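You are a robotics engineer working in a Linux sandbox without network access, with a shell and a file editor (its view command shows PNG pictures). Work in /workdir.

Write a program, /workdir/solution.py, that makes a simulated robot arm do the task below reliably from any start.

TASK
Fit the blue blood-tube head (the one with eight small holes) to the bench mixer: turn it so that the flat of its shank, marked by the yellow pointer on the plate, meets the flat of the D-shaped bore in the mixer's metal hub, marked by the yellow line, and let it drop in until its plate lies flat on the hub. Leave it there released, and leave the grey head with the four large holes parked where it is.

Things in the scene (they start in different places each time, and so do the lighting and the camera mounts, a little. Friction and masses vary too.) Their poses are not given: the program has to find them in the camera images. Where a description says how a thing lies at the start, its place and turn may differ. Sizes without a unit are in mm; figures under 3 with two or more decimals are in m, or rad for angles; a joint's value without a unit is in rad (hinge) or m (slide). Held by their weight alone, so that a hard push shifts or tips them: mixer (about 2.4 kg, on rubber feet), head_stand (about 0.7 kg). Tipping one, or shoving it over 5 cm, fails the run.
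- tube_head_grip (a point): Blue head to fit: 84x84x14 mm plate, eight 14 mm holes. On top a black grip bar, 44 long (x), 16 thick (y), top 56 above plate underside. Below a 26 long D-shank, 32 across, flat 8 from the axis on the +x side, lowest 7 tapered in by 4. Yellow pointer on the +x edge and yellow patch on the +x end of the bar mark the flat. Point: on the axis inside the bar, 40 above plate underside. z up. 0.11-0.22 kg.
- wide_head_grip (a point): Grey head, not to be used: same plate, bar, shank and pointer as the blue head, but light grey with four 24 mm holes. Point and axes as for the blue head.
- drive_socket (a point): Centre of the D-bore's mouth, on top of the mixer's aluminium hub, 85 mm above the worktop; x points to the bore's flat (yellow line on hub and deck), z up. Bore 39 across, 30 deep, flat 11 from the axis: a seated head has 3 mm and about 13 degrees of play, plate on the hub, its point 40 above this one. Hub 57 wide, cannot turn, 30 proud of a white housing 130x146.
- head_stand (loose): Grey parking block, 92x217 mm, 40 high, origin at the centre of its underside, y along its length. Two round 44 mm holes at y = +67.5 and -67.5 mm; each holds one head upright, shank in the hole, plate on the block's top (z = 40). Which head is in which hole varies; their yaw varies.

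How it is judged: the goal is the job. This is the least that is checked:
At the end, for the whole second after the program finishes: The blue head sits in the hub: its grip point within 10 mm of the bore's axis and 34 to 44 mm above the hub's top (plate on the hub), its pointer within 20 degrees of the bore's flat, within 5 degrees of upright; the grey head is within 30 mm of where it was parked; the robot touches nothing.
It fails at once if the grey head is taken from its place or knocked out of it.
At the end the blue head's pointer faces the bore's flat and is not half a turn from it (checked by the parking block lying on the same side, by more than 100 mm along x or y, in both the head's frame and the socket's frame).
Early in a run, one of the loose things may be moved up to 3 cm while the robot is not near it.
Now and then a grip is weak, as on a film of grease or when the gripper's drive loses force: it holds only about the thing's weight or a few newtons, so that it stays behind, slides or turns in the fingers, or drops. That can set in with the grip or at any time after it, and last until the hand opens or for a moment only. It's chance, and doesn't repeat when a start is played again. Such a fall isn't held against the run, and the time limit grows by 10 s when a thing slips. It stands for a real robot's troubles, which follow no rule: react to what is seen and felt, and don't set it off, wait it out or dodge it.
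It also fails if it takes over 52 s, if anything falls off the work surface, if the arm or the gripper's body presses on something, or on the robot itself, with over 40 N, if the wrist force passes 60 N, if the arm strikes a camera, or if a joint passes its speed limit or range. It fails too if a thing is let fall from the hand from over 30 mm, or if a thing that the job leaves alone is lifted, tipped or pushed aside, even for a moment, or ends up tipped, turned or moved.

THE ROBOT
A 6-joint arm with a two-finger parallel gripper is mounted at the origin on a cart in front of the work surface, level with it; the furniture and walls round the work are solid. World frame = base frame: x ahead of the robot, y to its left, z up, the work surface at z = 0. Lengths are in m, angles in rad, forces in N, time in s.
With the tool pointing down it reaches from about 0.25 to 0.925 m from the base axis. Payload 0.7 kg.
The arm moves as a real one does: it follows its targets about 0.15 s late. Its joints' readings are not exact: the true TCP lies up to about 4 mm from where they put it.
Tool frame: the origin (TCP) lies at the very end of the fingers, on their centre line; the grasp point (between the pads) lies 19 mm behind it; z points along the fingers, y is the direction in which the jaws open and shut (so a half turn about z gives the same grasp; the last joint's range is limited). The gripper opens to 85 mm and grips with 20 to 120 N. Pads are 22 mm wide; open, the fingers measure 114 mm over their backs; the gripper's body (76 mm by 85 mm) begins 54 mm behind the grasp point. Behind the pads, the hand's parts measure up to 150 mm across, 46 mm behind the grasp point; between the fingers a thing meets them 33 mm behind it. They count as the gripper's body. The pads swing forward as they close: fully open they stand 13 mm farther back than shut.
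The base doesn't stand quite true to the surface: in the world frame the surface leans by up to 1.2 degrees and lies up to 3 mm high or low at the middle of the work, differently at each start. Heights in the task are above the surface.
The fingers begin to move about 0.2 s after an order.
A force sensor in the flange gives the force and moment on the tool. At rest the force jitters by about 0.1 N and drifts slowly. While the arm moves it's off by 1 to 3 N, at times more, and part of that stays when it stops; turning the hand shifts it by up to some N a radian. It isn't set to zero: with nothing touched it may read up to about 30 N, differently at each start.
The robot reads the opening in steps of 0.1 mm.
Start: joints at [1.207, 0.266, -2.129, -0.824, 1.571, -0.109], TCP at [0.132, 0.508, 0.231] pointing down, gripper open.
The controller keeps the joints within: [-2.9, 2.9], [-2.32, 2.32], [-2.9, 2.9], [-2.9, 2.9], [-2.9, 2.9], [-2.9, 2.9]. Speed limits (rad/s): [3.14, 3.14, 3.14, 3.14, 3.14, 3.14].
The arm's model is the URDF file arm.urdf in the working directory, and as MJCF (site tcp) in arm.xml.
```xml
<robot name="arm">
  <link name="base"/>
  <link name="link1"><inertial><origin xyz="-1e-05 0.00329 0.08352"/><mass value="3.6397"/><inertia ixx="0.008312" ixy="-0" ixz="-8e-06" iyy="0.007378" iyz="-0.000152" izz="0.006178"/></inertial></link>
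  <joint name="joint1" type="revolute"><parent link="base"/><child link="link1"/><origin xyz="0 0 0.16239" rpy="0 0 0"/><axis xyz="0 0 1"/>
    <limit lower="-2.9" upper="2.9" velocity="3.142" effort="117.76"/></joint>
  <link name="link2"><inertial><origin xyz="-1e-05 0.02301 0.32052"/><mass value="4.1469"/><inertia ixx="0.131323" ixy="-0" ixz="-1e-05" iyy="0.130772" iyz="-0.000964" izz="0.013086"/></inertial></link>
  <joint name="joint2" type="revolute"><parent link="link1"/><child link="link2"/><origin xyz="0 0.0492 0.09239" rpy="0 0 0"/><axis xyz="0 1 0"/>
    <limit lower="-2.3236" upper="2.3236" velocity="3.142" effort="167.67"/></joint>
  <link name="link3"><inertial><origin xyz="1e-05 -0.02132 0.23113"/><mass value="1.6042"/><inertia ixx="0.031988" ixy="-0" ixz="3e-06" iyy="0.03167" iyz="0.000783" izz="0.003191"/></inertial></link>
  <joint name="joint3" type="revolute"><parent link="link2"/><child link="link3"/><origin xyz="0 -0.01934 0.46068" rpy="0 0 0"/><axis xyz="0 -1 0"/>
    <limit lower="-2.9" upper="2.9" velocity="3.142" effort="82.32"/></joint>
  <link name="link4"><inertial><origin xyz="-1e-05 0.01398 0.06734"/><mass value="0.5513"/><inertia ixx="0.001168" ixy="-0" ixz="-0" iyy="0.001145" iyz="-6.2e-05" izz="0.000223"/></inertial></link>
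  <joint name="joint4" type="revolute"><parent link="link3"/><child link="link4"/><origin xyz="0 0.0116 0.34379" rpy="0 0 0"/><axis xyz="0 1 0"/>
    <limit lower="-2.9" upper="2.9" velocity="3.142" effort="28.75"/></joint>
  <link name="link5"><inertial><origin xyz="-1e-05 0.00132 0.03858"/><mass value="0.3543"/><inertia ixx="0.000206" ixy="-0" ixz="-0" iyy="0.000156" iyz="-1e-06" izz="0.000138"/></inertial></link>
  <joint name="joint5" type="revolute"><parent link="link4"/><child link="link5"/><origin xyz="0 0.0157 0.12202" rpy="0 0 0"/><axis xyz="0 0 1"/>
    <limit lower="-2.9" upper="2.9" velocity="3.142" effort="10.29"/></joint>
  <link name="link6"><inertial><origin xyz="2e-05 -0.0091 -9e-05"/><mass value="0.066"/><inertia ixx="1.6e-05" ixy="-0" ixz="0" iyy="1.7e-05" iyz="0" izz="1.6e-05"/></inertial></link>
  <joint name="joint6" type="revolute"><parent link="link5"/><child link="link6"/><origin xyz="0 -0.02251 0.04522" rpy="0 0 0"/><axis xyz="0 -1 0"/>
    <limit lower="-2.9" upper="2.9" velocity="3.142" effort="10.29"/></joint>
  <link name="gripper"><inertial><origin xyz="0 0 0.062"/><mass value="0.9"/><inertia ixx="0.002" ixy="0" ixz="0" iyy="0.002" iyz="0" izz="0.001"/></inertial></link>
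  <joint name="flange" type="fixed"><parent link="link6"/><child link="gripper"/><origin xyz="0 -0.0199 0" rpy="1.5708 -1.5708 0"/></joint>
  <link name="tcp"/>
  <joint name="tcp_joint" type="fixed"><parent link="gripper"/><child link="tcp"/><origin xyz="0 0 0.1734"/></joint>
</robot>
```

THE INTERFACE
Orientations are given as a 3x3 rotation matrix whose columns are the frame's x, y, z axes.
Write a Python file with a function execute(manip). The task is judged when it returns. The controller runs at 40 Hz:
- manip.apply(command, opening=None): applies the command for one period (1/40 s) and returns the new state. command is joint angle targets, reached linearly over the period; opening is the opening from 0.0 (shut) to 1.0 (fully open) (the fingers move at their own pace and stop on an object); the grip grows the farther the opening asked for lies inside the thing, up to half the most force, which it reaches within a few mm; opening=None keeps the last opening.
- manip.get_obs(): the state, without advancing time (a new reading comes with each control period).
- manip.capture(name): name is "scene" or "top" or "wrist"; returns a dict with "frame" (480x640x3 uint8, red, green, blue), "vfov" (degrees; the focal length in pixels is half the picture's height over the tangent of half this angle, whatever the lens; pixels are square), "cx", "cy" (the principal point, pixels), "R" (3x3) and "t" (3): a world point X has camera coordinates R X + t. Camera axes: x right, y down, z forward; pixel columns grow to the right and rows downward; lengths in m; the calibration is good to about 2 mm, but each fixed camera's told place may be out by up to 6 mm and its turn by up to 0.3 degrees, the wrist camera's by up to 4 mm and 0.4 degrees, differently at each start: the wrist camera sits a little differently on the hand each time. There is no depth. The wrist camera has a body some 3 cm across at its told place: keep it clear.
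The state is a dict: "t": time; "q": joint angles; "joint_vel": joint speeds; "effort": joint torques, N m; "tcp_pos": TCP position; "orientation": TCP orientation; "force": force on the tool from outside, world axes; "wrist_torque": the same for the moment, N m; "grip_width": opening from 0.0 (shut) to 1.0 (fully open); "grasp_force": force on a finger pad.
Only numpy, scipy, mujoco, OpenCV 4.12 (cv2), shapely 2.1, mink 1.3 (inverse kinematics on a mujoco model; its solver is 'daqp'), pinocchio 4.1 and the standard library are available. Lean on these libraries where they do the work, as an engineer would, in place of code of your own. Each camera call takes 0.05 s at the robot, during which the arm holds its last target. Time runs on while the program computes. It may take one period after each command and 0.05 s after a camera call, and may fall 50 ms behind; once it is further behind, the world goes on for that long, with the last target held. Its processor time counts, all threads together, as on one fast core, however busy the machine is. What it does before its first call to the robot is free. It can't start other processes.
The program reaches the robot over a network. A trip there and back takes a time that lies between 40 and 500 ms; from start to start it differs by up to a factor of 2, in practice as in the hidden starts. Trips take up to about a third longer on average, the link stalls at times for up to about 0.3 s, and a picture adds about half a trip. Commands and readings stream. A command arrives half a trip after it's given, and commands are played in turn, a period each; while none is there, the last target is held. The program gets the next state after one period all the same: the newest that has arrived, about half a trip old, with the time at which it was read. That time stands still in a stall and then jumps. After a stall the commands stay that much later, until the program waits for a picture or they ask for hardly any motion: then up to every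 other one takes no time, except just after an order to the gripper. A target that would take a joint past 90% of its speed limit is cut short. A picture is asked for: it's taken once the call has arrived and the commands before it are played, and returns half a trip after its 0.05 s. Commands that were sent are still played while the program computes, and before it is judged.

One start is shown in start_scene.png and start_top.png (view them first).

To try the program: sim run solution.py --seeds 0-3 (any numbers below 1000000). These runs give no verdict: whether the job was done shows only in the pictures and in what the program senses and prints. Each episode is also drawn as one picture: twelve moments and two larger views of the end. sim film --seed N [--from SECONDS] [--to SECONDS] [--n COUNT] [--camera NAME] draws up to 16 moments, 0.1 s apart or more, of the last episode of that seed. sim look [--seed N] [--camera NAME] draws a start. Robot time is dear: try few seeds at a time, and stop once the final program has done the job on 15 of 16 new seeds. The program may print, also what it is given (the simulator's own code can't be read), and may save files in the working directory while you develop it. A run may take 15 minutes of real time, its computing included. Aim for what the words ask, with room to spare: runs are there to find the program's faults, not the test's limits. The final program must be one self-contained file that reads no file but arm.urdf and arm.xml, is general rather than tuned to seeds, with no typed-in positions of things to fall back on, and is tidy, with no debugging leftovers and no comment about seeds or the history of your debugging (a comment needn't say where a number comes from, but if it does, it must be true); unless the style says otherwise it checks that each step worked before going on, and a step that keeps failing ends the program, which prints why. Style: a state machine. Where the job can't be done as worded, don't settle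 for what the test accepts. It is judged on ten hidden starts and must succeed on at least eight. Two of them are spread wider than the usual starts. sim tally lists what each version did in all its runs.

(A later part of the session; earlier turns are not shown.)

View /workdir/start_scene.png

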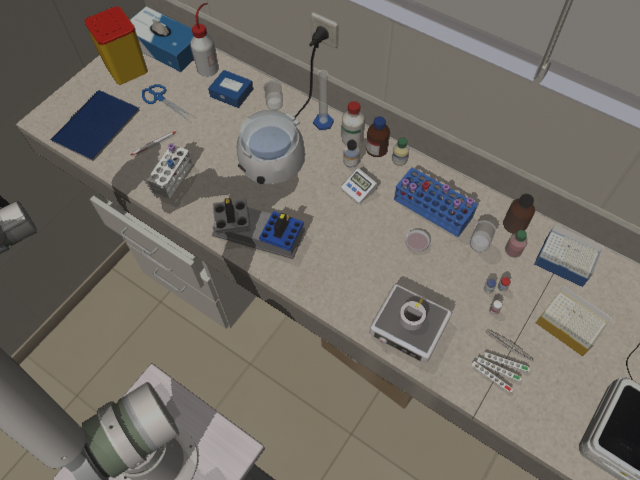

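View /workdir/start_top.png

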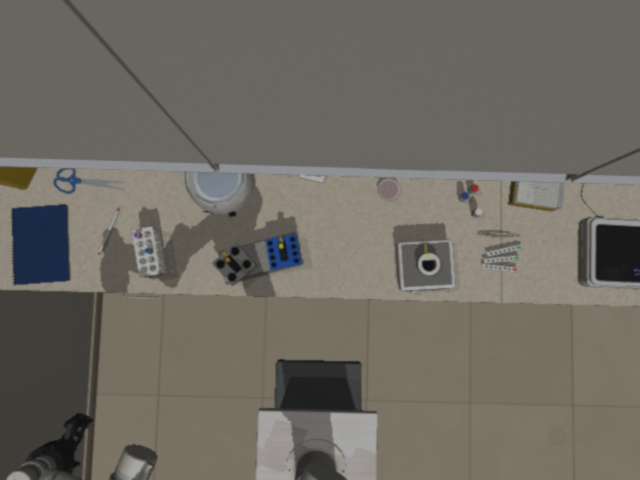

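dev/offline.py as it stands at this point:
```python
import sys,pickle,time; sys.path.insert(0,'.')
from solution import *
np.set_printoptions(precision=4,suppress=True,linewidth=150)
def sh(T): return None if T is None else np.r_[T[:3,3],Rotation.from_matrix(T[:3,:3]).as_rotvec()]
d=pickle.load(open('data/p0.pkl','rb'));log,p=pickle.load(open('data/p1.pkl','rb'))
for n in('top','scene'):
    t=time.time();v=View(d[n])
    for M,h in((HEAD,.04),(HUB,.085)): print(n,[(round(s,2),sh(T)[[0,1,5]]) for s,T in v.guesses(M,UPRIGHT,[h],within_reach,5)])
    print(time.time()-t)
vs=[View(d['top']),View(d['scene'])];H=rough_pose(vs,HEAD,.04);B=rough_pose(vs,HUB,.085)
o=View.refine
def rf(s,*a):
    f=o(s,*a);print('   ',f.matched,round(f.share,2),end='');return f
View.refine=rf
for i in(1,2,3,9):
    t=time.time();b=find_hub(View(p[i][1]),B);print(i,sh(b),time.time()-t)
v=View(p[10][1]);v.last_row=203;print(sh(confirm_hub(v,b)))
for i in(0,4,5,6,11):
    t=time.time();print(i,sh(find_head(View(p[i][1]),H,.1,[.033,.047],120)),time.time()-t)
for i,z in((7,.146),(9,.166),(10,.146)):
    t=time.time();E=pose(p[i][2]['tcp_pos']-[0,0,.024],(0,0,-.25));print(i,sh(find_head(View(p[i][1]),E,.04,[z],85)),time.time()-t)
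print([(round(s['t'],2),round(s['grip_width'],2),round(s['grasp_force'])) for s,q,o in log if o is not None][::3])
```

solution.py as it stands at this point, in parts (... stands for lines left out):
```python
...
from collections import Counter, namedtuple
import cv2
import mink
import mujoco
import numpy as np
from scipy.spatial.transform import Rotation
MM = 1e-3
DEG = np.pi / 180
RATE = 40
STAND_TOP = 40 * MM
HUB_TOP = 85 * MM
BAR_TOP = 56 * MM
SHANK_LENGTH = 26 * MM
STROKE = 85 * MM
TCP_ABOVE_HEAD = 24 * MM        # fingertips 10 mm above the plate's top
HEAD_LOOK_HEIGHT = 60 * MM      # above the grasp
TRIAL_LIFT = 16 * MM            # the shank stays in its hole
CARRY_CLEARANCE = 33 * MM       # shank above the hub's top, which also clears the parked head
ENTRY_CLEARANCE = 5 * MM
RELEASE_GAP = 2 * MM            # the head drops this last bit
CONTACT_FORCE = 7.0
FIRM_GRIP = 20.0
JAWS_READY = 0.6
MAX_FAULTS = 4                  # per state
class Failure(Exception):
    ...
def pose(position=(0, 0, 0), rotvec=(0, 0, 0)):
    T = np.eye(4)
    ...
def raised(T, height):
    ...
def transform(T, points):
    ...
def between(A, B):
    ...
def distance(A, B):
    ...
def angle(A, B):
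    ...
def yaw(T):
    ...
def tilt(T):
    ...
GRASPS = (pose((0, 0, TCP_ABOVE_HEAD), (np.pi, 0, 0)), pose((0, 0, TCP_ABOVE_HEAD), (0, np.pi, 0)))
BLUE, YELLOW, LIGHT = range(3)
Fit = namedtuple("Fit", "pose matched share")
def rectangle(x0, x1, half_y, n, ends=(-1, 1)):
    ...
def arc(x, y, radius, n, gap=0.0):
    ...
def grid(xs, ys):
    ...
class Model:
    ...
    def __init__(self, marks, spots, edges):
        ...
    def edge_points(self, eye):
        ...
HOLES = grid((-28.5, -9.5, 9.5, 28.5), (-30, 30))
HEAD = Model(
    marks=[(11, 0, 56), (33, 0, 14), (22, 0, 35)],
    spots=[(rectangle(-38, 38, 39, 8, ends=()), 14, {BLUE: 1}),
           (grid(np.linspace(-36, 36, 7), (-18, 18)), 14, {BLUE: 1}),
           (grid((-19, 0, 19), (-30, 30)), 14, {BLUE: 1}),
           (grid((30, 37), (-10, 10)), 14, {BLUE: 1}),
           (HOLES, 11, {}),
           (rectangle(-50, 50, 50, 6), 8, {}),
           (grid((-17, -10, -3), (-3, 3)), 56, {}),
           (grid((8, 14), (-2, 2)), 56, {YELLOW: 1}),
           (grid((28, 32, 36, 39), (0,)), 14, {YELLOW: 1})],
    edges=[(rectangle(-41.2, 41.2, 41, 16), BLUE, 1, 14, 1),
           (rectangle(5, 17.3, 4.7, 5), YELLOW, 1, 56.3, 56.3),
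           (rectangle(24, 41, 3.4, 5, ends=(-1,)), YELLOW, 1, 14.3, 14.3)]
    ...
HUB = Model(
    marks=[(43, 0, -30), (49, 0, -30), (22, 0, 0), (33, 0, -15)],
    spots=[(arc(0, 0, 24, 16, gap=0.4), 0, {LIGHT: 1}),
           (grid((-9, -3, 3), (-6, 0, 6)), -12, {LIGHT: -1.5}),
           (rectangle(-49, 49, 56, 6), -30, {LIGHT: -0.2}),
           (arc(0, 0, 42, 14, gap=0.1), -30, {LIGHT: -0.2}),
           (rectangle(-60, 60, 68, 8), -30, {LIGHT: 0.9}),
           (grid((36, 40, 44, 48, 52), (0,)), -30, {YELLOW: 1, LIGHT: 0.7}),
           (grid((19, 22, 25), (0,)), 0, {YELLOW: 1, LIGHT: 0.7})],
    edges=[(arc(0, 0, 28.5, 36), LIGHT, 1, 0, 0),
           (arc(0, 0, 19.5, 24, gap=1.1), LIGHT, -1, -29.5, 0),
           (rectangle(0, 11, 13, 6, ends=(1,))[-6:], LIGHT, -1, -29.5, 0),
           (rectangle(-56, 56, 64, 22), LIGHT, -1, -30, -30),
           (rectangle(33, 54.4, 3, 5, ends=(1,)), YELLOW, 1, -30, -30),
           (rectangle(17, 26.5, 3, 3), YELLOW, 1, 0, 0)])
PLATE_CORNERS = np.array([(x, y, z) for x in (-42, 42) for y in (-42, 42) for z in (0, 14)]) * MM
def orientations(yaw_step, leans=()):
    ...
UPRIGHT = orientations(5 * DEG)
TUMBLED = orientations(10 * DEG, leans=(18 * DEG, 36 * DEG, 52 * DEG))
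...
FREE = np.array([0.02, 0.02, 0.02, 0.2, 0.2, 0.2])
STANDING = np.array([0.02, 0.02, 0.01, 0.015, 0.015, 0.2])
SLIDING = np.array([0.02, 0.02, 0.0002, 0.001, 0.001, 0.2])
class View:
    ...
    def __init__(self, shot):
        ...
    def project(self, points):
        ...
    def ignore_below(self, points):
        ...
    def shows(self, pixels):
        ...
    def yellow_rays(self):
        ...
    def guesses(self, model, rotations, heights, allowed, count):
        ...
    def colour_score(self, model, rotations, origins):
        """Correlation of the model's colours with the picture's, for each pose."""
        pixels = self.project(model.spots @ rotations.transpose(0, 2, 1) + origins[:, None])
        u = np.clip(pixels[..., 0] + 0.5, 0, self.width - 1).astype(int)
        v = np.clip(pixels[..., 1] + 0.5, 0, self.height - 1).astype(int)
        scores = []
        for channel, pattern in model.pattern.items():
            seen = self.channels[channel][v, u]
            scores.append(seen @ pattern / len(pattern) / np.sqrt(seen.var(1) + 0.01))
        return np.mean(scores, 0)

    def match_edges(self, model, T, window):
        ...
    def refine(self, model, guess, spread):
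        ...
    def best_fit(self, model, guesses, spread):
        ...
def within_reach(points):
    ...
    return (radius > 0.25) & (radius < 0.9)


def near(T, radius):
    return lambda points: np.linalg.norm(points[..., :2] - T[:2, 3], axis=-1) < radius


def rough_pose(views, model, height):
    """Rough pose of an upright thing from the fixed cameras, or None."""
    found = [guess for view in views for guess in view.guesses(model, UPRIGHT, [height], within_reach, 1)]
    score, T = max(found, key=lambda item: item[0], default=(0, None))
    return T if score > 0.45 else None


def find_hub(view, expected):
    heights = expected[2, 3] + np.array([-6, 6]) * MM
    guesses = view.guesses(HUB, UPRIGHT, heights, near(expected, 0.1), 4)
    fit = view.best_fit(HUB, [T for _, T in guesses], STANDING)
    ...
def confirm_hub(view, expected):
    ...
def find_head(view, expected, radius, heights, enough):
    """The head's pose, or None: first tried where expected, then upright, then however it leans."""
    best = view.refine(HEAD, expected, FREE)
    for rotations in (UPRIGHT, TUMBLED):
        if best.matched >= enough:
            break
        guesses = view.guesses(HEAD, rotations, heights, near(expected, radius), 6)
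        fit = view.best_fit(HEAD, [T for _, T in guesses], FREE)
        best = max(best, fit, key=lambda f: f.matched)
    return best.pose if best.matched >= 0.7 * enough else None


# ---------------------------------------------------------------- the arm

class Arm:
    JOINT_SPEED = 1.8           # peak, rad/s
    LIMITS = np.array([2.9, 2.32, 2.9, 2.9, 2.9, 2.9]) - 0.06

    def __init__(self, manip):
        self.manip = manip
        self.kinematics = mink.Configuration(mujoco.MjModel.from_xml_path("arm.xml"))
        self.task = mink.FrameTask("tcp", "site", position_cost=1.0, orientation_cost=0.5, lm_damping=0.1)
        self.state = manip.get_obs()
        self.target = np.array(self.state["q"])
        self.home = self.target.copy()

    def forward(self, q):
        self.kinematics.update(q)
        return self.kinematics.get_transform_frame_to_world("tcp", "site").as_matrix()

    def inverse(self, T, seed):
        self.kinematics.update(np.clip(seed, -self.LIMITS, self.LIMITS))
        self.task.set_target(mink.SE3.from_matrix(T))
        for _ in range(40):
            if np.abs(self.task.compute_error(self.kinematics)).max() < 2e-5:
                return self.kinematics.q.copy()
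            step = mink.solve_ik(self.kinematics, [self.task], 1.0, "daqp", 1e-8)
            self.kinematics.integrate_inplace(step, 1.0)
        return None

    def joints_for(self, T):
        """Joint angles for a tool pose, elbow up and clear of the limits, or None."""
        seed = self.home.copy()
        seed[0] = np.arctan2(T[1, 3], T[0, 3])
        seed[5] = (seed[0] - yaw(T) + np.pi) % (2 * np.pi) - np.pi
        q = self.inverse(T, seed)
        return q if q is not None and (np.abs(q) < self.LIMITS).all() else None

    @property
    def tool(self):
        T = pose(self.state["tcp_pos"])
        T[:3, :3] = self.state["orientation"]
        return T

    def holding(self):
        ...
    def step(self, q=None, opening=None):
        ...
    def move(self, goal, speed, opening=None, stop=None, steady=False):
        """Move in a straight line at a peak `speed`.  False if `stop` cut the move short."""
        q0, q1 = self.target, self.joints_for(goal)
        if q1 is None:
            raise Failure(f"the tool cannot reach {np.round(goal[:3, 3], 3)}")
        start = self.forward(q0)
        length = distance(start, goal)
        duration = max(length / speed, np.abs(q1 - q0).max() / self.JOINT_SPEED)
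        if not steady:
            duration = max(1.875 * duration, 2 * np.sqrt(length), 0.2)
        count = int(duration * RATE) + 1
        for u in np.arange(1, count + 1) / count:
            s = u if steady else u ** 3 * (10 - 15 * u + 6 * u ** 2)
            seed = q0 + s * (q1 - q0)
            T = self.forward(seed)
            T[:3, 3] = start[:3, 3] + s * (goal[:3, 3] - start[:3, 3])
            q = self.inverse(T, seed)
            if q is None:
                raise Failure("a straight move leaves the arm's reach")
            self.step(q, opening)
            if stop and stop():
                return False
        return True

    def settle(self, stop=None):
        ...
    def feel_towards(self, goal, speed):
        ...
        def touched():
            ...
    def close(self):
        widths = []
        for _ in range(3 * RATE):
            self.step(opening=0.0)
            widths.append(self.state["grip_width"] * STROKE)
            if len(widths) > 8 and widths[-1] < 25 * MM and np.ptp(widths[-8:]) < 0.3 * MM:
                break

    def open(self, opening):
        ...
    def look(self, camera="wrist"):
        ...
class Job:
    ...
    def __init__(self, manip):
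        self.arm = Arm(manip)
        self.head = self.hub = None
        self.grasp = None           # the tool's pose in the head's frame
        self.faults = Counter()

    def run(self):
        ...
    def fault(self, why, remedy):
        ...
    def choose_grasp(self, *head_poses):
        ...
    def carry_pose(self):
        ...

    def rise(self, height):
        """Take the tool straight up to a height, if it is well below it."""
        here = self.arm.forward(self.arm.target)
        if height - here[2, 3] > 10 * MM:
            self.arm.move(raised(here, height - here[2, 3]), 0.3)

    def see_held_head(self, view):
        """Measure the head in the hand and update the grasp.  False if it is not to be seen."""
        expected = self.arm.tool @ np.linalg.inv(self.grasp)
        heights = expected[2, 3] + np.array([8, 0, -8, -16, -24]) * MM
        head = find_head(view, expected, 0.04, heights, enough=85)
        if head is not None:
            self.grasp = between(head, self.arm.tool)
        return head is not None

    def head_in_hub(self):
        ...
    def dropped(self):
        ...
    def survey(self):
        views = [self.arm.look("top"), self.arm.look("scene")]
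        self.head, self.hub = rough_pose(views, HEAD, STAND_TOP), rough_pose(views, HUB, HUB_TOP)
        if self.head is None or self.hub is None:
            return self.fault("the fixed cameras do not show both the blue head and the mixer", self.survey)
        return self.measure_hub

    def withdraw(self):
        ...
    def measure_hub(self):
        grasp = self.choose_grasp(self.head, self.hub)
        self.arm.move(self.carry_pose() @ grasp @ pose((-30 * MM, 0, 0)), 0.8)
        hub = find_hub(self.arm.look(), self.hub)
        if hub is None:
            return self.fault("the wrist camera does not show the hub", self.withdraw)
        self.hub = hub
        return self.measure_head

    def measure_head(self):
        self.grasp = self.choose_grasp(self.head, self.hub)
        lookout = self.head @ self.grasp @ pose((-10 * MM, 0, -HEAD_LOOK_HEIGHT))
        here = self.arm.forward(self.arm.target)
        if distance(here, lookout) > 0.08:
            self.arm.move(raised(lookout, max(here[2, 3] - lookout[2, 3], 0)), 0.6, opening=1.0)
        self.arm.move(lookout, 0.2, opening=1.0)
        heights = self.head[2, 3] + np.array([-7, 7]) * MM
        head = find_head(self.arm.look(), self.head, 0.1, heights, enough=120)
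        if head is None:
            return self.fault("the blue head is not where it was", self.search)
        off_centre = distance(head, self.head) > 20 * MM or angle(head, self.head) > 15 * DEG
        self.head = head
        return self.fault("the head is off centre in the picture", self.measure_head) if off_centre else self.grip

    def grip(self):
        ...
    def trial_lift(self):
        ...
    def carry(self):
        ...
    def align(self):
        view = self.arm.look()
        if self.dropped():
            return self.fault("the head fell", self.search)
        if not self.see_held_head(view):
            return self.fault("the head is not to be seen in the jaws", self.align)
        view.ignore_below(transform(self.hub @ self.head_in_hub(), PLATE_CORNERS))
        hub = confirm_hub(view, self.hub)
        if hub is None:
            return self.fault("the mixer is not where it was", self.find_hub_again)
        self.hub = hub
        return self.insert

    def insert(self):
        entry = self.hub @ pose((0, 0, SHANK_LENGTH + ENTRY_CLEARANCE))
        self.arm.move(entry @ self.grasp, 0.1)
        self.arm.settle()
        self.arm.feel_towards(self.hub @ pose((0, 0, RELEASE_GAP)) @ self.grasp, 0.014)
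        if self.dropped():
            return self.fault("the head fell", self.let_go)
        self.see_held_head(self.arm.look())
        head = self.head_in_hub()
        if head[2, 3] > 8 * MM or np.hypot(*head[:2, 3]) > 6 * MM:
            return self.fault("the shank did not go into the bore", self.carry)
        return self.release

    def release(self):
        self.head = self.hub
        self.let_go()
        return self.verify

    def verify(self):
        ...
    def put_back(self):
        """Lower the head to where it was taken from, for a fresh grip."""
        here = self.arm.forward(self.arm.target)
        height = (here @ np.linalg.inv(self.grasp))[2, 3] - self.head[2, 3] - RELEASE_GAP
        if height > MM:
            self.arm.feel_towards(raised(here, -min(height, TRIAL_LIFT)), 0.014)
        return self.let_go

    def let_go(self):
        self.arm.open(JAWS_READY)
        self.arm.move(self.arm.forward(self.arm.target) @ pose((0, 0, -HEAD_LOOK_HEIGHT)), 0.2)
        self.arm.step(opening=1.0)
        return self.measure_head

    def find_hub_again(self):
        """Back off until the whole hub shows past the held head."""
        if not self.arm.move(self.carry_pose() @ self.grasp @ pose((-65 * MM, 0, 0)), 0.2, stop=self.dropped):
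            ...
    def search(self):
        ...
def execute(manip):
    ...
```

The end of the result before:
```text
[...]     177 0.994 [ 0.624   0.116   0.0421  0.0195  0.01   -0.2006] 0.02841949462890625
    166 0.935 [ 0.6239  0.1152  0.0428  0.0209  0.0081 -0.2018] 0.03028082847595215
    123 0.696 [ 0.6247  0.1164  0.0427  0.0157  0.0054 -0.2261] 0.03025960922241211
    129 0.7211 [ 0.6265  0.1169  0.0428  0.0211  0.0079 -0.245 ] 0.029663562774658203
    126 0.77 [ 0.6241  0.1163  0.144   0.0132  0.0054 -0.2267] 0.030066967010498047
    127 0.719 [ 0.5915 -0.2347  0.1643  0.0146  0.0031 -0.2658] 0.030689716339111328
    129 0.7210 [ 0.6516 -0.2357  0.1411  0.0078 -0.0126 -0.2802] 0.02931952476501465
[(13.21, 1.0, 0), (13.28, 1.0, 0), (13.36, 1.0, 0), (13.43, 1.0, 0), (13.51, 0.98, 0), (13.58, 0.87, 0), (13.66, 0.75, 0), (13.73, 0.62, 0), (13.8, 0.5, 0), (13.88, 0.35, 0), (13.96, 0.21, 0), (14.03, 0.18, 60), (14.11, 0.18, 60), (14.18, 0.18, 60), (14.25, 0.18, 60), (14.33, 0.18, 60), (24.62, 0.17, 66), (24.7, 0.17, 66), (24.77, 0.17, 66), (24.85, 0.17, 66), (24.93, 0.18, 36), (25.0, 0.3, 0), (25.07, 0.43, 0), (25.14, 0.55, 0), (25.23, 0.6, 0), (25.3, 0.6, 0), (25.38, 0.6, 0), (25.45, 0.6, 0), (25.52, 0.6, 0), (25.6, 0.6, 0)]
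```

```bash
cd /workdir; python3 -c "
import pickle,numpy as np
np.set_printoptions(precision=4,suppress=True,linewidth=150)
log,p=pickle.load(open('data/p1.pkl','rb'))
for s,q,o in log[::2]:
  if 19.6<s['t']<21.4 or 23.9<s['t']<25.2: print(round(s['t'],2),s['tcp_pos'],s['force'].round(1),round(s['grip_width']*85,1),round(s['grasp_force'],1),abs(s['q']-q).max().round(4),abs(s['joint_vel']).max().round(3))
"
```

```text
19.64 [ 0.5971 -0.2347  0.19  ] [  8.3  -2.1 -10.2] 15.0 59.3 0.0006 0.007
19.69 [ 0.597  -0.2349  0.19  ] [  8.5  -2.7 -10.2] 15.0 59.3 0.0026 0.003
19.73 [ 0.597  -0.235   0.1899] [ 8.5 -2.6 -9.9] 15.0 59.3 0.0066 0.004
19.79 [ 0.597  -0.235   0.1899] [  8.2  -2.4 -10.1] 15.0 59.3 0.0129 0.004
19.84 [ 0.5971 -0.2351  0.1901] [  8.2  -2.3 -10.6] 15.0 59.3 0.0212 0.02
19.89 [ 0.5976 -0.2353  0.1906] [  8.   -2.5 -10.4] 15.0 58.9 0.0304 0.039
19.94 [ 0.5986 -0.2358  0.1916] [  7.8  -2.8 -10.7] 15.0 58.9 0.0404 0.069
19.99 [ 0.6002 -0.2367  0.1927] [ 8.4 -2.7 -9.6] 15.7 17.7 0.05 0.112
20.04 [ 0.6025 -0.2377  0.193 ] [ 7.5 -2.6 -9. ] 15.7 13.6 0.0582 0.157
20.09 [ 0.6052 -0.2389  0.1917] [  8.2  -3.3 -10.2] 14.8 64.2 0.065 0.191
20.14 [ 0.6089 -0.2393  0.1899] [  7.8  -3.9 -10.3] 14.8 64.2 0.0696 0.228
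20.19 [ 0.6134 -0.2392  0.1876] [ 8.  -3.3 -9.8] 14.8 64.2 0.0715 0.259
20.24 [ 0.6186 -0.2387  0.1852] [  7.7  -3.3 -10.4] 14.8 64.2 0.0706 0.281
20.29 [ 0.624  -0.2381  0.1828] [  8.2  -3.  -10.1] 14.8 64.2 0.067 0.289
20.34 [ 0.6296 -0.2376  0.1805] [  8.2  -3.7 -10.4] 14.8 64.2 0.0609 0.297
20.39 [ 0.635  -0.237   0.1782] [ 8.6 -2.6 -9.7] 14.8 64.2 0.0529 0.279
20.44 [ 0.6401 -0.2365  0.1762] [  8.6  -2.5 -10.1] 14.8 64.2 0.0434 0.258
20.49 [ 0.6446 -0.236   0.1743] [  7.7  -3.1 -10.8] 14.8 64.3 0.0333 0.224
20.53 [ 0.6478 -0.2357  0.173 ] [  8.7  -3.2 -10.3] 14.8 64.3 0.0252 0.192
20.59 [ 0.6514 -0.2353  0.1716] [  9.2  -2.9 -10.8] 14.8 64.3 0.0153 0.146
20.64 [ 0.6537 -0.2351  0.1707] [  9.   -3.7 -10.9] 14.8 64.3 0.0092 0.103
20.69 [ 0.6552 -0.235   0.1702] [  8.8  -3.  -10.4] 14.8 64.3 0.005 0.063
20.74 [ 0.6561 -0.2349  0.17  ] [  8.   -3.  -10.5] 14.8 64.3 0.0026 0.035
20.79 [ 0.6565 -0.235   0.17  ] [  8.2  -3.1 -10.2] 14.8 64.3 0.0014 0.016
20.84 [ 0.6568 -0.235   0.1701] [  8.2  -3.3 -10. ] 14.8 64.3 0.0007 0.01
20.89 [ 0.6569 -0.2351  0.1702] [  7.9  -3.4 -10.2] 14.8 64.3 0.0004 0.005
20.94 [ 0.6569 -0.235   0.1702] [  7.9  -3.3 -10.3] 14.8 64.3 0.0004 0.005
21.22 [ 0.657  -0.2351  0.1703] [  8.2  -3.1 -10.2] 14.8 64.3 0.0004 0.002
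21.27 [ 0.657  -0.2351  0.1703] [  7.9  -2.8 -10.3] 14.8 64.3 0.0007 0.003
21.32 [ 0.657  -0.2351  0.1702] [  8.2  -3.2 -10.6] 14.8 64.3 0.0027 0.002
21.38 [ 0.657  -0.2351  0.1703] [ 7.8 -3.1 -9.9] 14.8 64.3 0.007 0.003
23.93 [0.6317 0.1172 0.0924] [  8.9  -3.2 -10.6] 14.8 64.3 0.048 0.245
23.98 [0.6313 0.1172 0.0877] [  8.4  -3.4 -10.8] 14.8 64.3 0.042 0.19
24.02 [0.6311 0.1172 0.0839] [  8.4  -2.1 -10.8] 14.8 64.3 0.036 0.183
24.06 [0.631  0.1171 0.0818] [  8.1  -2.8 -11.1] 14.8 64.3 0.032 0.178
24.06 [0.631  0.1171 0.0818] [  8.1  -2.8 -11.1] 14.8 64.3 0.033 0.178
24.06 [0.631  0.1171 0.0818] [  8.1  -2.8 -11.1] 14.8 64.3 0.0332 0.178
24.06 [0.631  0.1171 0.0818] [  8.1  -2.8 -11.1] 14.8 64.3 0.0332 0.178
24.06 [0.631  0.1171 0.0818] [  8.1  -2.8 -11.1] 14.8 64.3 0.0332 0.178
24.32 [0.631  0.1174 0.072 ] [ 7.  -3.2 -2.4] 14.8 65.5 0.0047 0.021
24.38 [0.6311 0.1174 0.072 ] [ 7.  -3.  -2.9] 14.8 65.5 0.0045 0.008
24.43 [0.6312 0.1174 0.072 ] [ 7.1 -3.1 -2.7] 14.8 65.5 0.0044 0.016
24.48 [0.6314 0.1174 0.072 ] [ 6.3 -3.3 -1.5] 14.8 65.6 0.004 0.025
24.52 [0.6317 0.1174 0.0719] [ 6.2 -3.1  0.1] 14.8 65.8 0.0035 0.029
24.57 [0.6319 0.1175 0.0719] [ 6.4 -3.   0.9] 14.8 66.0 0.0032 0.015
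24.62 [0.6319 0.1175 0.0719] [ 6.2 -2.5  1.2] 14.8 66.0 0.0031 0.005
24.68 [0.632  0.1175 0.072 ] [ 6.5 -2.8  1.5] 14.8 66.0 0.003 0.005
24.73 [0.632  0.1175 0.0719] [ 5.5 -2.6  1.3] 14.8 66.0 0.003 0.002
24.77 [0.6321 0.1175 0.0719] [ 5.7 -2.6  1.5] 14.8 66.0 0.003 0.002
24.82 [0.632  0.1175 0.0719] [ 5.6 -2.8  1.3] 14.8 66.0 0.0029 0.003
24.88 [0.632  0.1175 0.0719] [ 5.8 -2.7  1.3] 14.8 66.0 0.0029 0.003
24.93 [0.632  0.1175 0.0719] [ 6.3 -1.9 -0.4] 15.4 36.1 0.0029 0.005
24.98 [0.6315 0.1174 0.0712] [ 8.5 -2.8 -8.2] 21.9 0.0 0.0026 0.023
25.02 [0.6309 0.1174 0.0703] [ 8.6 -2.8 -9. ] 29.3 0.0 0.0026 0.021
25.07 [0.6306 0.1174 0.0697] [ 8.4 -2.8 -8.8] 36.7 0.0 0.0026 0.012
25.12 [0.6305 0.1173 0.0694] [ 8.5 -2.9 -8.7] 44.2 0.0 0.0025 0.004
25.18 [0.6305 0.1173 0.0693] [ 8.4 -2.8 -8.7] 50.5 0.0 0.0026 0.004
```

```bash
cd /workdir; python3 - <<'E'
s=open('solution.py').read()
def rep(a,b):
    global s
    assert s.count(a)==1,a
    s=s.replace(a,b)
rep("return np.mean(scores, 0)","return np.prod(np.maximum(scores, 0), 0)")
rep('''"""Correlation of the model's colours with the picture's, for each pose."""''','''"""For each pose, the product over channels of the model's correlation with the picture."""''')
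rep('''def rough_pose(views, model, height):
    """Rough pose of an upright thing from the fixed cameras, or None."""
    found = [guess for view in views for guess in view.guesses(model, UPRIGHT, [height], within_reach, 1)]
    score, T = max(found, key=lambda item: item[0], default=(0, None))
    return T if score > 0.45 else None
''','''def rough_pose(views, model, height, not_at=()):
    """Rough pose of an upright thing from the fixed cameras, or None."""
    def allowed(points):
        return np.all([within_reach(points)] + [~near(T, 0.06)(points) for T in not_at], 0)

    found = [guess for view in views for guess in view.guesses(model, UPRIGHT, [height], allowed, 1)]
    score, T = max(found, key=lambda item: item[0], default=(0, None))
    return T if score > 0.3 else None
''')
rep('''        self.head, self.hub = rough_pose(views, HEAD, STAND_TOP), rough_pose(views, HUB, HUB_TOP)
        if self.head is None or self.hub is None:
            return self.fault("the fixed cameras do not show both the blue head and the mixer", self.survey)
''','''        self.head = rough_pose(views, HEAD, STAND_TOP)
        if self.head is None:
            return self.fault("the fixed cameras do not show the blue head", self.survey)
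        self.hub = rough_pose(views, HUB, HUB_TOP, not_at=[self.head] + self.false_hubs)
        if self.hub is None:
            self.false_hubs = []
            return self.fault("the fixed cameras do not show the mixer", self.survey)
''')
rep('''        if hub is None:
            return self.fault("the wrist camera does not show the hub", self.withdraw)''','''        if hub is None:
            self.false_hubs.append(self.hub)
            return self.fault("the wrist camera does not show the hub", self.withdraw)''')
rep('''        self.faults = Counter()
''','''        self.false_hubs = []        # places where the wrist camera found no hub
        self.faults = Counter()
''')
rep('''        widths = []
        for _ in range(3 * RATE):
            self.step(opening=0.0)
            widths.append(self.state["grip_width"] * STROKE)
            if len(widths) > 8 and widths[-1] < 25 * MM and np.ptp(widths[-8:]) < 0.3 * MM:
                break
''','''        """Shut the jaws and wait until they have stopped."""
        width, since = np.inf, self.state["t"]
        for _ in range(3 * RATE):
            self.step(opening=0.0)
            if abs(self.state["grip_width"] * STROKE - width) > 0.3 * MM:
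                width, since = self.state["grip_width"] * STROKE, self.state["t"]
            if width < 25 * MM and self.state["t"] - since > 0.15:
                break
''')
rep('''        self.head = self.hub
        self.let_go()
        return self.verify
''','''        self.open_and_back_off()
        self.head = self.hub
        return self.verify
''')
rep('''    def let_go(self):
        self.arm.open(JAWS_READY)
        self.arm.move(self.arm.forward(self.arm.target) @ pose((0, 0, -HEAD_LOOK_HEIGHT)), 0.2)
        self.arm.step(opening=1.0)
        return self.measure_head
''','''    def let_go(self):
        self.open_and_back_off()
        return self.measure_head
''')
rep('''    def see_held_head(self''','''    def open_and_back_off(self):
        self.arm.open(JAWS_READY)
        self.arm.move(self.arm.aim @ pose((0, 0, -HEAD_LOOK_HEIGHT)), 0.2)
        self.arm.open(1.0)

    def see_held_head(self''')
s=s.replace("self.arm.forward(self.arm.target)","self.arm.aim")
rep('''    @property
    def tool(self):
''','''    @property
    def aim(self):
        """The tool pose last commanded."""
        return self.forward(self.target)

    @property
    def tool(self):
        """The tool pose last reported."""
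''')
rep("        start = self.forward(q0)\n","        start = self.aim\n")
rep('''            return self.fault("the head fell", self.let_go)
        self.see''','''            self.head = self.hub
            return self.fault("the head fell", self.let_go)
        self.see''')
open('solution.py','w').write(s)
E
cat > dev/wrap.py <<'E'

# ---- development recorder
import pickle
np.set_printoptions(precision=4,suppress=True,linewidth=150)
def sh(T): return None if T is None else np.r_[T[:3,3]*1000,Rotation.from_matrix(T[:3,:3]).as_rotvec()/DEG].round(1)
class Rec:
    def __init__(s,m): s.m=m;s.log=[];s.pics=[]
    def get_obs(s): return s.m.get_obs()
    def apply(s,q,o=None):
        r=s.m.apply(q,o);s.log.append((r,q.copy(),o));return r
    def capture(s,n):
        c=s.m.capture(n);s.pics.append((n,c,s.m.get_obs()));return c
_rf=View.refine;FITS=[]
def rf(s,m,g,sp):
    f=_rf(s,m,g,sp);FITS.append((len(REC.pics)-1,'head' if m is HEAD else 'hub',f.matched,round(float(f.share),2),f.pose));return f
View.refine=rf
def execute(manip):
    global REC
    REC=Rec(manip);FITS.clear();job=Job(REC)
    try: job.run()
    except Failure as e: print('Stopped',e)
    finally:
        best={}
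        for f in FITS:
            if f[2]>best.get(f[:2],(0,0,-1))[2]: best[f[:2]]=f
        for f in best.values(): print(f[:4],sh(f[4]),round(REC.pics[f[0]][2]['t'],1))
        name='data/r_%d.pkl'%int(abs(REC.pics[0][1]['t'][0]*1e6)+len(REC.log));print(name)
        pickle.dump((REC.log,REC.pics,[f for f in best.values()]),open(name,'wb'))
E
python3 dev/offline.py | head -6; cat solution.py dev/wrap.py > dev/rec.py; sim run dev/rec.py --seeds 1-3
```

```text
top [(np.float64(0.88), array([ 0.6298,  0.1193, -0.1745])), (np.float64(0.81), array([ 0.6302,  0.1212, -0.2618])), (np.float64(0.01), array([0.6005, 0.2368, 2.5307])), (np.float64(0.01), array([0.5943, 0.2324, 1.8326])), (np.float64(0.0), array([ 0.6603, -0.2571,  0.2618]))]
top [(np.float64(0.73), array([ 0.6589, -0.2343, -0.3491])), (np.float64(0.7), array([ 0.66  , -0.2316, -0.4363])), (np.float64(0.53), array([ 0.6195,  0.1216, -0.1745])), (np.float64(0.51), array([ 0.6202,  0.1244, -0.2618])), (np.float64(0.43), array([0.5602, 0.2479, 0.    ]))]
0.1416027545928955
scene [(np.float64(0.74), array([ 0.6289,  0.1235, -0.2618])), (np.float64(0.74), array([ 0.6287,  0.122 , -0.1745])), (np.float64(0.73), array([ 0.6287,  0.1225, -0.1745])), (np.float64(0.62), array([ 0.6294,  0.1248, -0.2618])), (np.float64(0.08), array([ 0.8967, -0.0271,  0.0873]))]
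scene [(np.float64(0.79), array([ 0.6505, -0.2308, -0.4363])), (np.float64(0.75), array([ 0.6498, -0.2326, -0.3491])), (np.float64(0.64), array([ 0.6523, -0.234 , -0.3491])), (np.float64(0.63), array([ 0.6467, -0.232 , -0.3491])), (np.float64(0.37), array([ 0.6235,  0.1373, -0.5236]))]
0.1650393009185791
seed 1: ran (19.36 s)
  peaks (forces smoothed over 0.04 s; joint_speed as a share of its limit): {'wrist_N': 4.0, 'joint_speed': 0.61}
  printed:
      0.0 s  survey
      0.4 s  measure_hub
      2.9 s  measure_head
      5.4 s  grip
      8.4 s  trial_lift
      9.5 s  carry
     12.1 s  align
     12.6 s  insert
     16.2 s  release
     17.8 s  verify
    Done: the head is seated, 0.0 mm off the axis, 0.5 mm above the hub, turned -0.1 deg, leaning 0.5 deg.
    (2, 'hub', 179, 0.99) [ 627.9 -136.2   82.     0.5    1.    21.3] 2.9
    (3, 'head', 175, 0.98) [598.9 324.9  37.5   0.2   1.3 -11.6] 5.4
    (4, 'head', 129, 0.72) [598.5 325.9  52.6   0.2   1.3 -11.6] 9.5
    (5, 'head', 128, 0.72) [ 629.  -135.6  141.4    0.5    0.9   21.4] 12.6
    (5, 'hub', 45, 1.0) [ 627.7 -137.2   82.     0.5    1.    21.4] 12.6
    (6, 'head', 130, 0.73) [ 627.8 -137.4   84.     0.4    1.    21.4] 16.2
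    (7, 'head', 171, 0.96) [ 627.7 -137.2   82.5    0.4    1.5   21.3] 18.0
    data/r_11807.pkl
seed 2: ran (18.85 s)
  peaks (forces smoothed over 0.04 s; joint_speed as a share of its limit): {'wrist_N': 4.37, 'joint_speed': 0.62}
  printed:
      0.0 s  survey
      0.4 s  measure_hub
      2.8 s  measure_head
      5.0 s  grip
      8.0 s  trial_lift
      9.1 s  carry
     11.1 s  align
     11.9 s  insert
     15.5 s  release
     17.2 s  verify
    Done: the head is seated, 0.6 mm off the axis, 0.8 mm above the hub, turned -0.0 deg, leaning 0.4 deg.
    (2, 'hub', 178, 0.98) [551.  -92.2  79.7   0.8  -0.2 -18.2] 2.8
    (3, 'head', 173, 0.97) [571.7 217.5  39.7   1.    0.3 -15.2] 5.0
    (4, 'head', 131, 0.73) [569.7 216.   54.5   0.9   0.1 -15.5] 9.1
    (5, 'head', 131, 0.73) [550.9 -92.8 139.1   0.8  -0.4 -18.2] 11.9
    (5, 'hub', 45, 1.0) [551.  -92.9  79.6   0.8  -0.2 -18.3] 11.9
    (6, 'head', 130, 0.73) [550.9 -93.6  81.8   0.7  -0.1 -18.3] 15.5
    (7, 'head', 171, 0.96) [551.1 -93.6  80.4   0.9   0.2 -18.3] 17.5
    data/r_23960.pkl
seed 3: ran (25.92 s)
  peaks (forces smoothed over 0.04 s; joint_speed as a share of its limit): {'wrist_N': 3.8, 'joint_speed': 0.6}
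  printed:
      0.0 s  survey
      0.4 s  measure_hub
      2.9 s  measure_head
      5.1 s  grip
      8.2 s  trial_lift
             trial_lift: the head slipped in the jaws
      9.3 s  put_back
     10.2 s  let_go
     11.9 s  measure_head
     12.8 s  grip
     15.8 s  trial_lift
     16.9 s  carry
     18.7 s  align
     19.2 s  insert
     22.7 s  release
     24.4 s  verify
    Done: the head is seated, 0.6 mm off the axis, 0.6 mm above the hub, turned -0.1 deg, leaning 0.5 deg.
    (2, 'hub', 177, 0.98) [ 650.5 -166.7   80.9    0.6   -1.2    4.5] 2.9
    (3, 'head', 176, 0.98) [570.9  85.8  36.3   0.7  -0.6   5.4] 5.1
    (4, 'head', 135, 0.75) [571.1  85.2  45.7   1.1  -1.2   5.3] 9.3
    (5, 'head', 176, 0.98) [572.5  85.5  36.5   0.7  -0.5   5.3] 12.8
    (6, 'head', 127, 0.71) [572.   84.2  52.1   0.9  -0.7   5.2] 16.9
    (7, 'head', 129, 0.72) [ 649.6 -166.3  140.6    0.7   -1.3    4.5] 19.2
    (7, 'hub', 45, 1.0) [ 650.4 -167.6   80.9    0.6   -1.2    4.5] 19.2
    (8, 'head', 128, 0.72) [ 650.2 -168.6   82.8    0.6   -1.2    4.5] 22.7
    (9, 'head', 172, 0.96) [ 650.2 -168.2   81.5    0.8   -0.8    4.5] 24.6
    data/r_12927.pkl
seed 1 drawn, picture: /workdir/pics/film_5_1.png
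seed 2 drawn, picture: /workdir/pics/film_5_2.png
seed 3 drawn, picture: /workdir/pics/film_5_3.png
3 run
```

View /workdir/pics/film_5_1.png

```bash
cd /workdir; python3 -c "
import pickle,numpy as np,cv2
np.set_printoptions(precision=4,suppress=True,linewidth=150)
rows=[]
for n in ('11807','23960','12927'):
  log,p,f=pickle.load(open(f'data/r_{n}.pkl','rb'))
  rows.append(np.hstack([cv2.resize(p[i][1]['frame'][...,::-1],(400,300),interpolation=cv2.INTER_AREA) for i in (2,3,-3,-1)]))
cv2.imwrite('m.png',np.vstack(rows))
for s,q,o in log[::3]:
  if 7.5<s['t']<10.5: print(round(s['t'],2),s['tcp_pos'],s['force'].round(1),round(s['grip_width']*85,1),round(s['grasp_force'],1))
"
```

View /workdir/m.png

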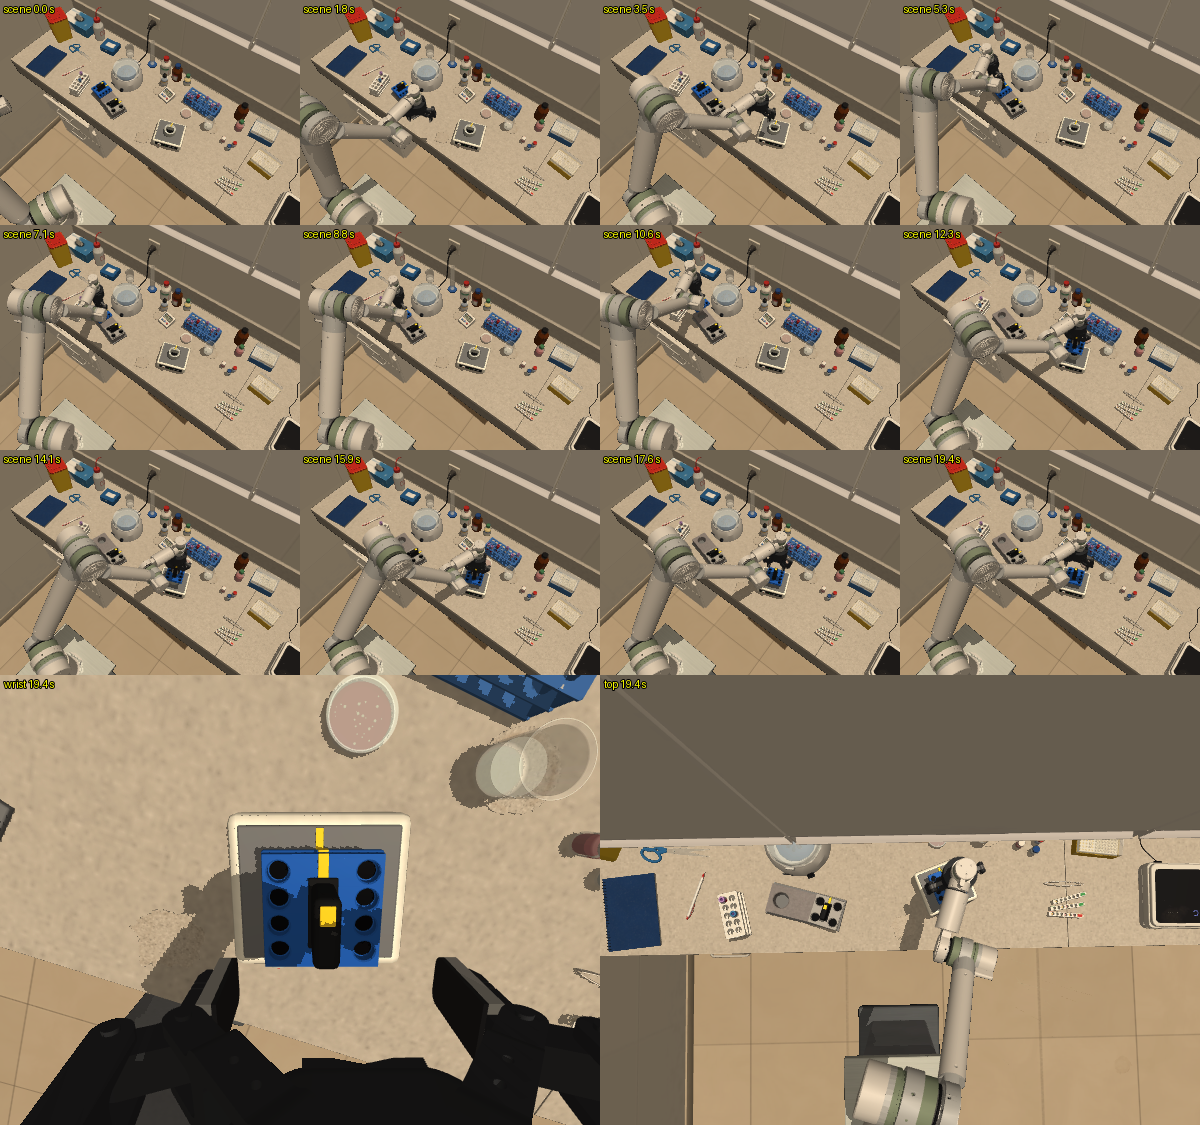

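```text
7.52 [0.5707 0.0853 0.0604] [ 2.6 -1.7 -0.3] 51.0 0.0
7.6 [0.5707 0.0856 0.0604] [ 2.6 -1.9  0.3] 51.0 0.0
7.67 [0.5707 0.0857 0.0604] [ 2.7 -1.6  0.3] 51.0 0.0
7.74 [0.5707 0.0857 0.0604] [ 2.9 -1.9 -0. ] 50.5 0.0
7.82 [0.5707 0.0857 0.0604] [ 3.  -1.7  0.3] 40.3 0.0
7.9 [0.5707 0.0857 0.0604] [ 2.6 -1.6  0.2] 27.9 0.0
7.97 [0.5707 0.0858 0.0604] [2.  2.5 1.8] 16.7 1.2
8.05 [0.571  0.0858 0.0606] [ 1.9 -2.1  2.4] 15.0 60.7
8.12 [0.5709 0.0858 0.0606] [ 2.  -2.2  2.6] 15.0 60.7
8.2 [0.571  0.0858 0.0606] [ 2.  -1.8  2.5] 15.0 60.7
8.27 [0.571  0.0858 0.0606] [ 2.2 -2.1  2.3] 15.0 60.7
8.35 [0.571  0.0858 0.0606] [ 2.6 -2.5  2.4] 15.0 60.7
8.42 [0.5708 0.0858 0.0605] [ 3.8 -1.9  2.4] 15.5 28.4
8.5 [0.5687 0.0858 0.0616] [ 2.5 -1.8 -2.5] 15.7 15.9
8.57 [0.5684 0.0857 0.0662] [ 3.3 -1.4 -1.7] 15.7 13.5
8.64 [0.5687 0.0857 0.0714] [ 2.5 -1.3 -1.4] 14.8 64.3
8.72 [0.5689 0.0858 0.0741] [ 2.9 -1.3 -1.6] 14.8 64.3
8.8 [0.5688 0.0857 0.0747] [ 2.5 -1.2 -1.8] 14.8 64.3
8.88 [0.5687 0.0857 0.0748] [ 2.5 -1.7 -2. ] 14.8 64.3
8.95 [0.5687 0.0857 0.0749] [ 2.4 -1.3 -1.8] 14.8 64.3
9.03 [0.5691 0.0858 0.0752] [ 2.8 -1.3 -2.1] 14.8 64.3
9.3 [0.5703 0.0858 0.0761] [ 2.3 -1.4 -1.5] 14.8 64.4
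9.38 [0.5704 0.0858 0.0762] [ 2.4 -1.4 -2.1] 14.8 64.4
9.44 [0.5705 0.0858 0.0762] [ 2.4 -1.6 -2.1] 14.8 64.4
9.52 [0.5705 0.0858 0.0762] [ 2.3 -1.5 -2.1] 14.8 64.4
9.6 [0.5705 0.0858 0.0762] [ 2.1 -1.7 -1.7] 14.8 64.4
9.68 [0.5705 0.0858 0.0763] [ 2.6 -1.8 -2. ] 14.8 64.4
9.75 [0.5708 0.0858 0.0765] [ 2.9 -1.6 -1.6] 14.8 64.4
9.82 [0.5714 0.0858 0.0765] [ 3.1 -1.5 -1.6] 14.8 64.4
9.9 [0.5715 0.0858 0.075 ] [ 2.6 -1.8 -1.2] 14.8 64.4
9.97 [0.5715 0.0858 0.0732] [ 2.5 -1.5 -1.8] 14.8 64.4
10.04 [0.5715 0.0858 0.0718] [ 2.7 -1.  -1.7] 14.8 64.4
10.12 [0.5714 0.0857 0.0703] [ 2.9 -1.4 -1.7] 14.8 64.4
10.19 [0.5714 0.0857 0.0696] [ 2.8 -1.6 -1.6] 14.8 64.4
10.27 [0.5714 0.0858 0.0693] [ 2.6 -2.1 -1.6] 14.8 64.4
10.34 [0.5714 0.0857 0.0693] [ 2.5 -2.  -1.9] 14.8 64.4
10.43 [0.5715 0.0857 0.0693] [ 2.6 -2.1 -1.6] 14.8 64.4
10.49 [0.5715 0.0857 0.0693] [ 2.3 -2.1 -1.3] 14.8 64.4
```

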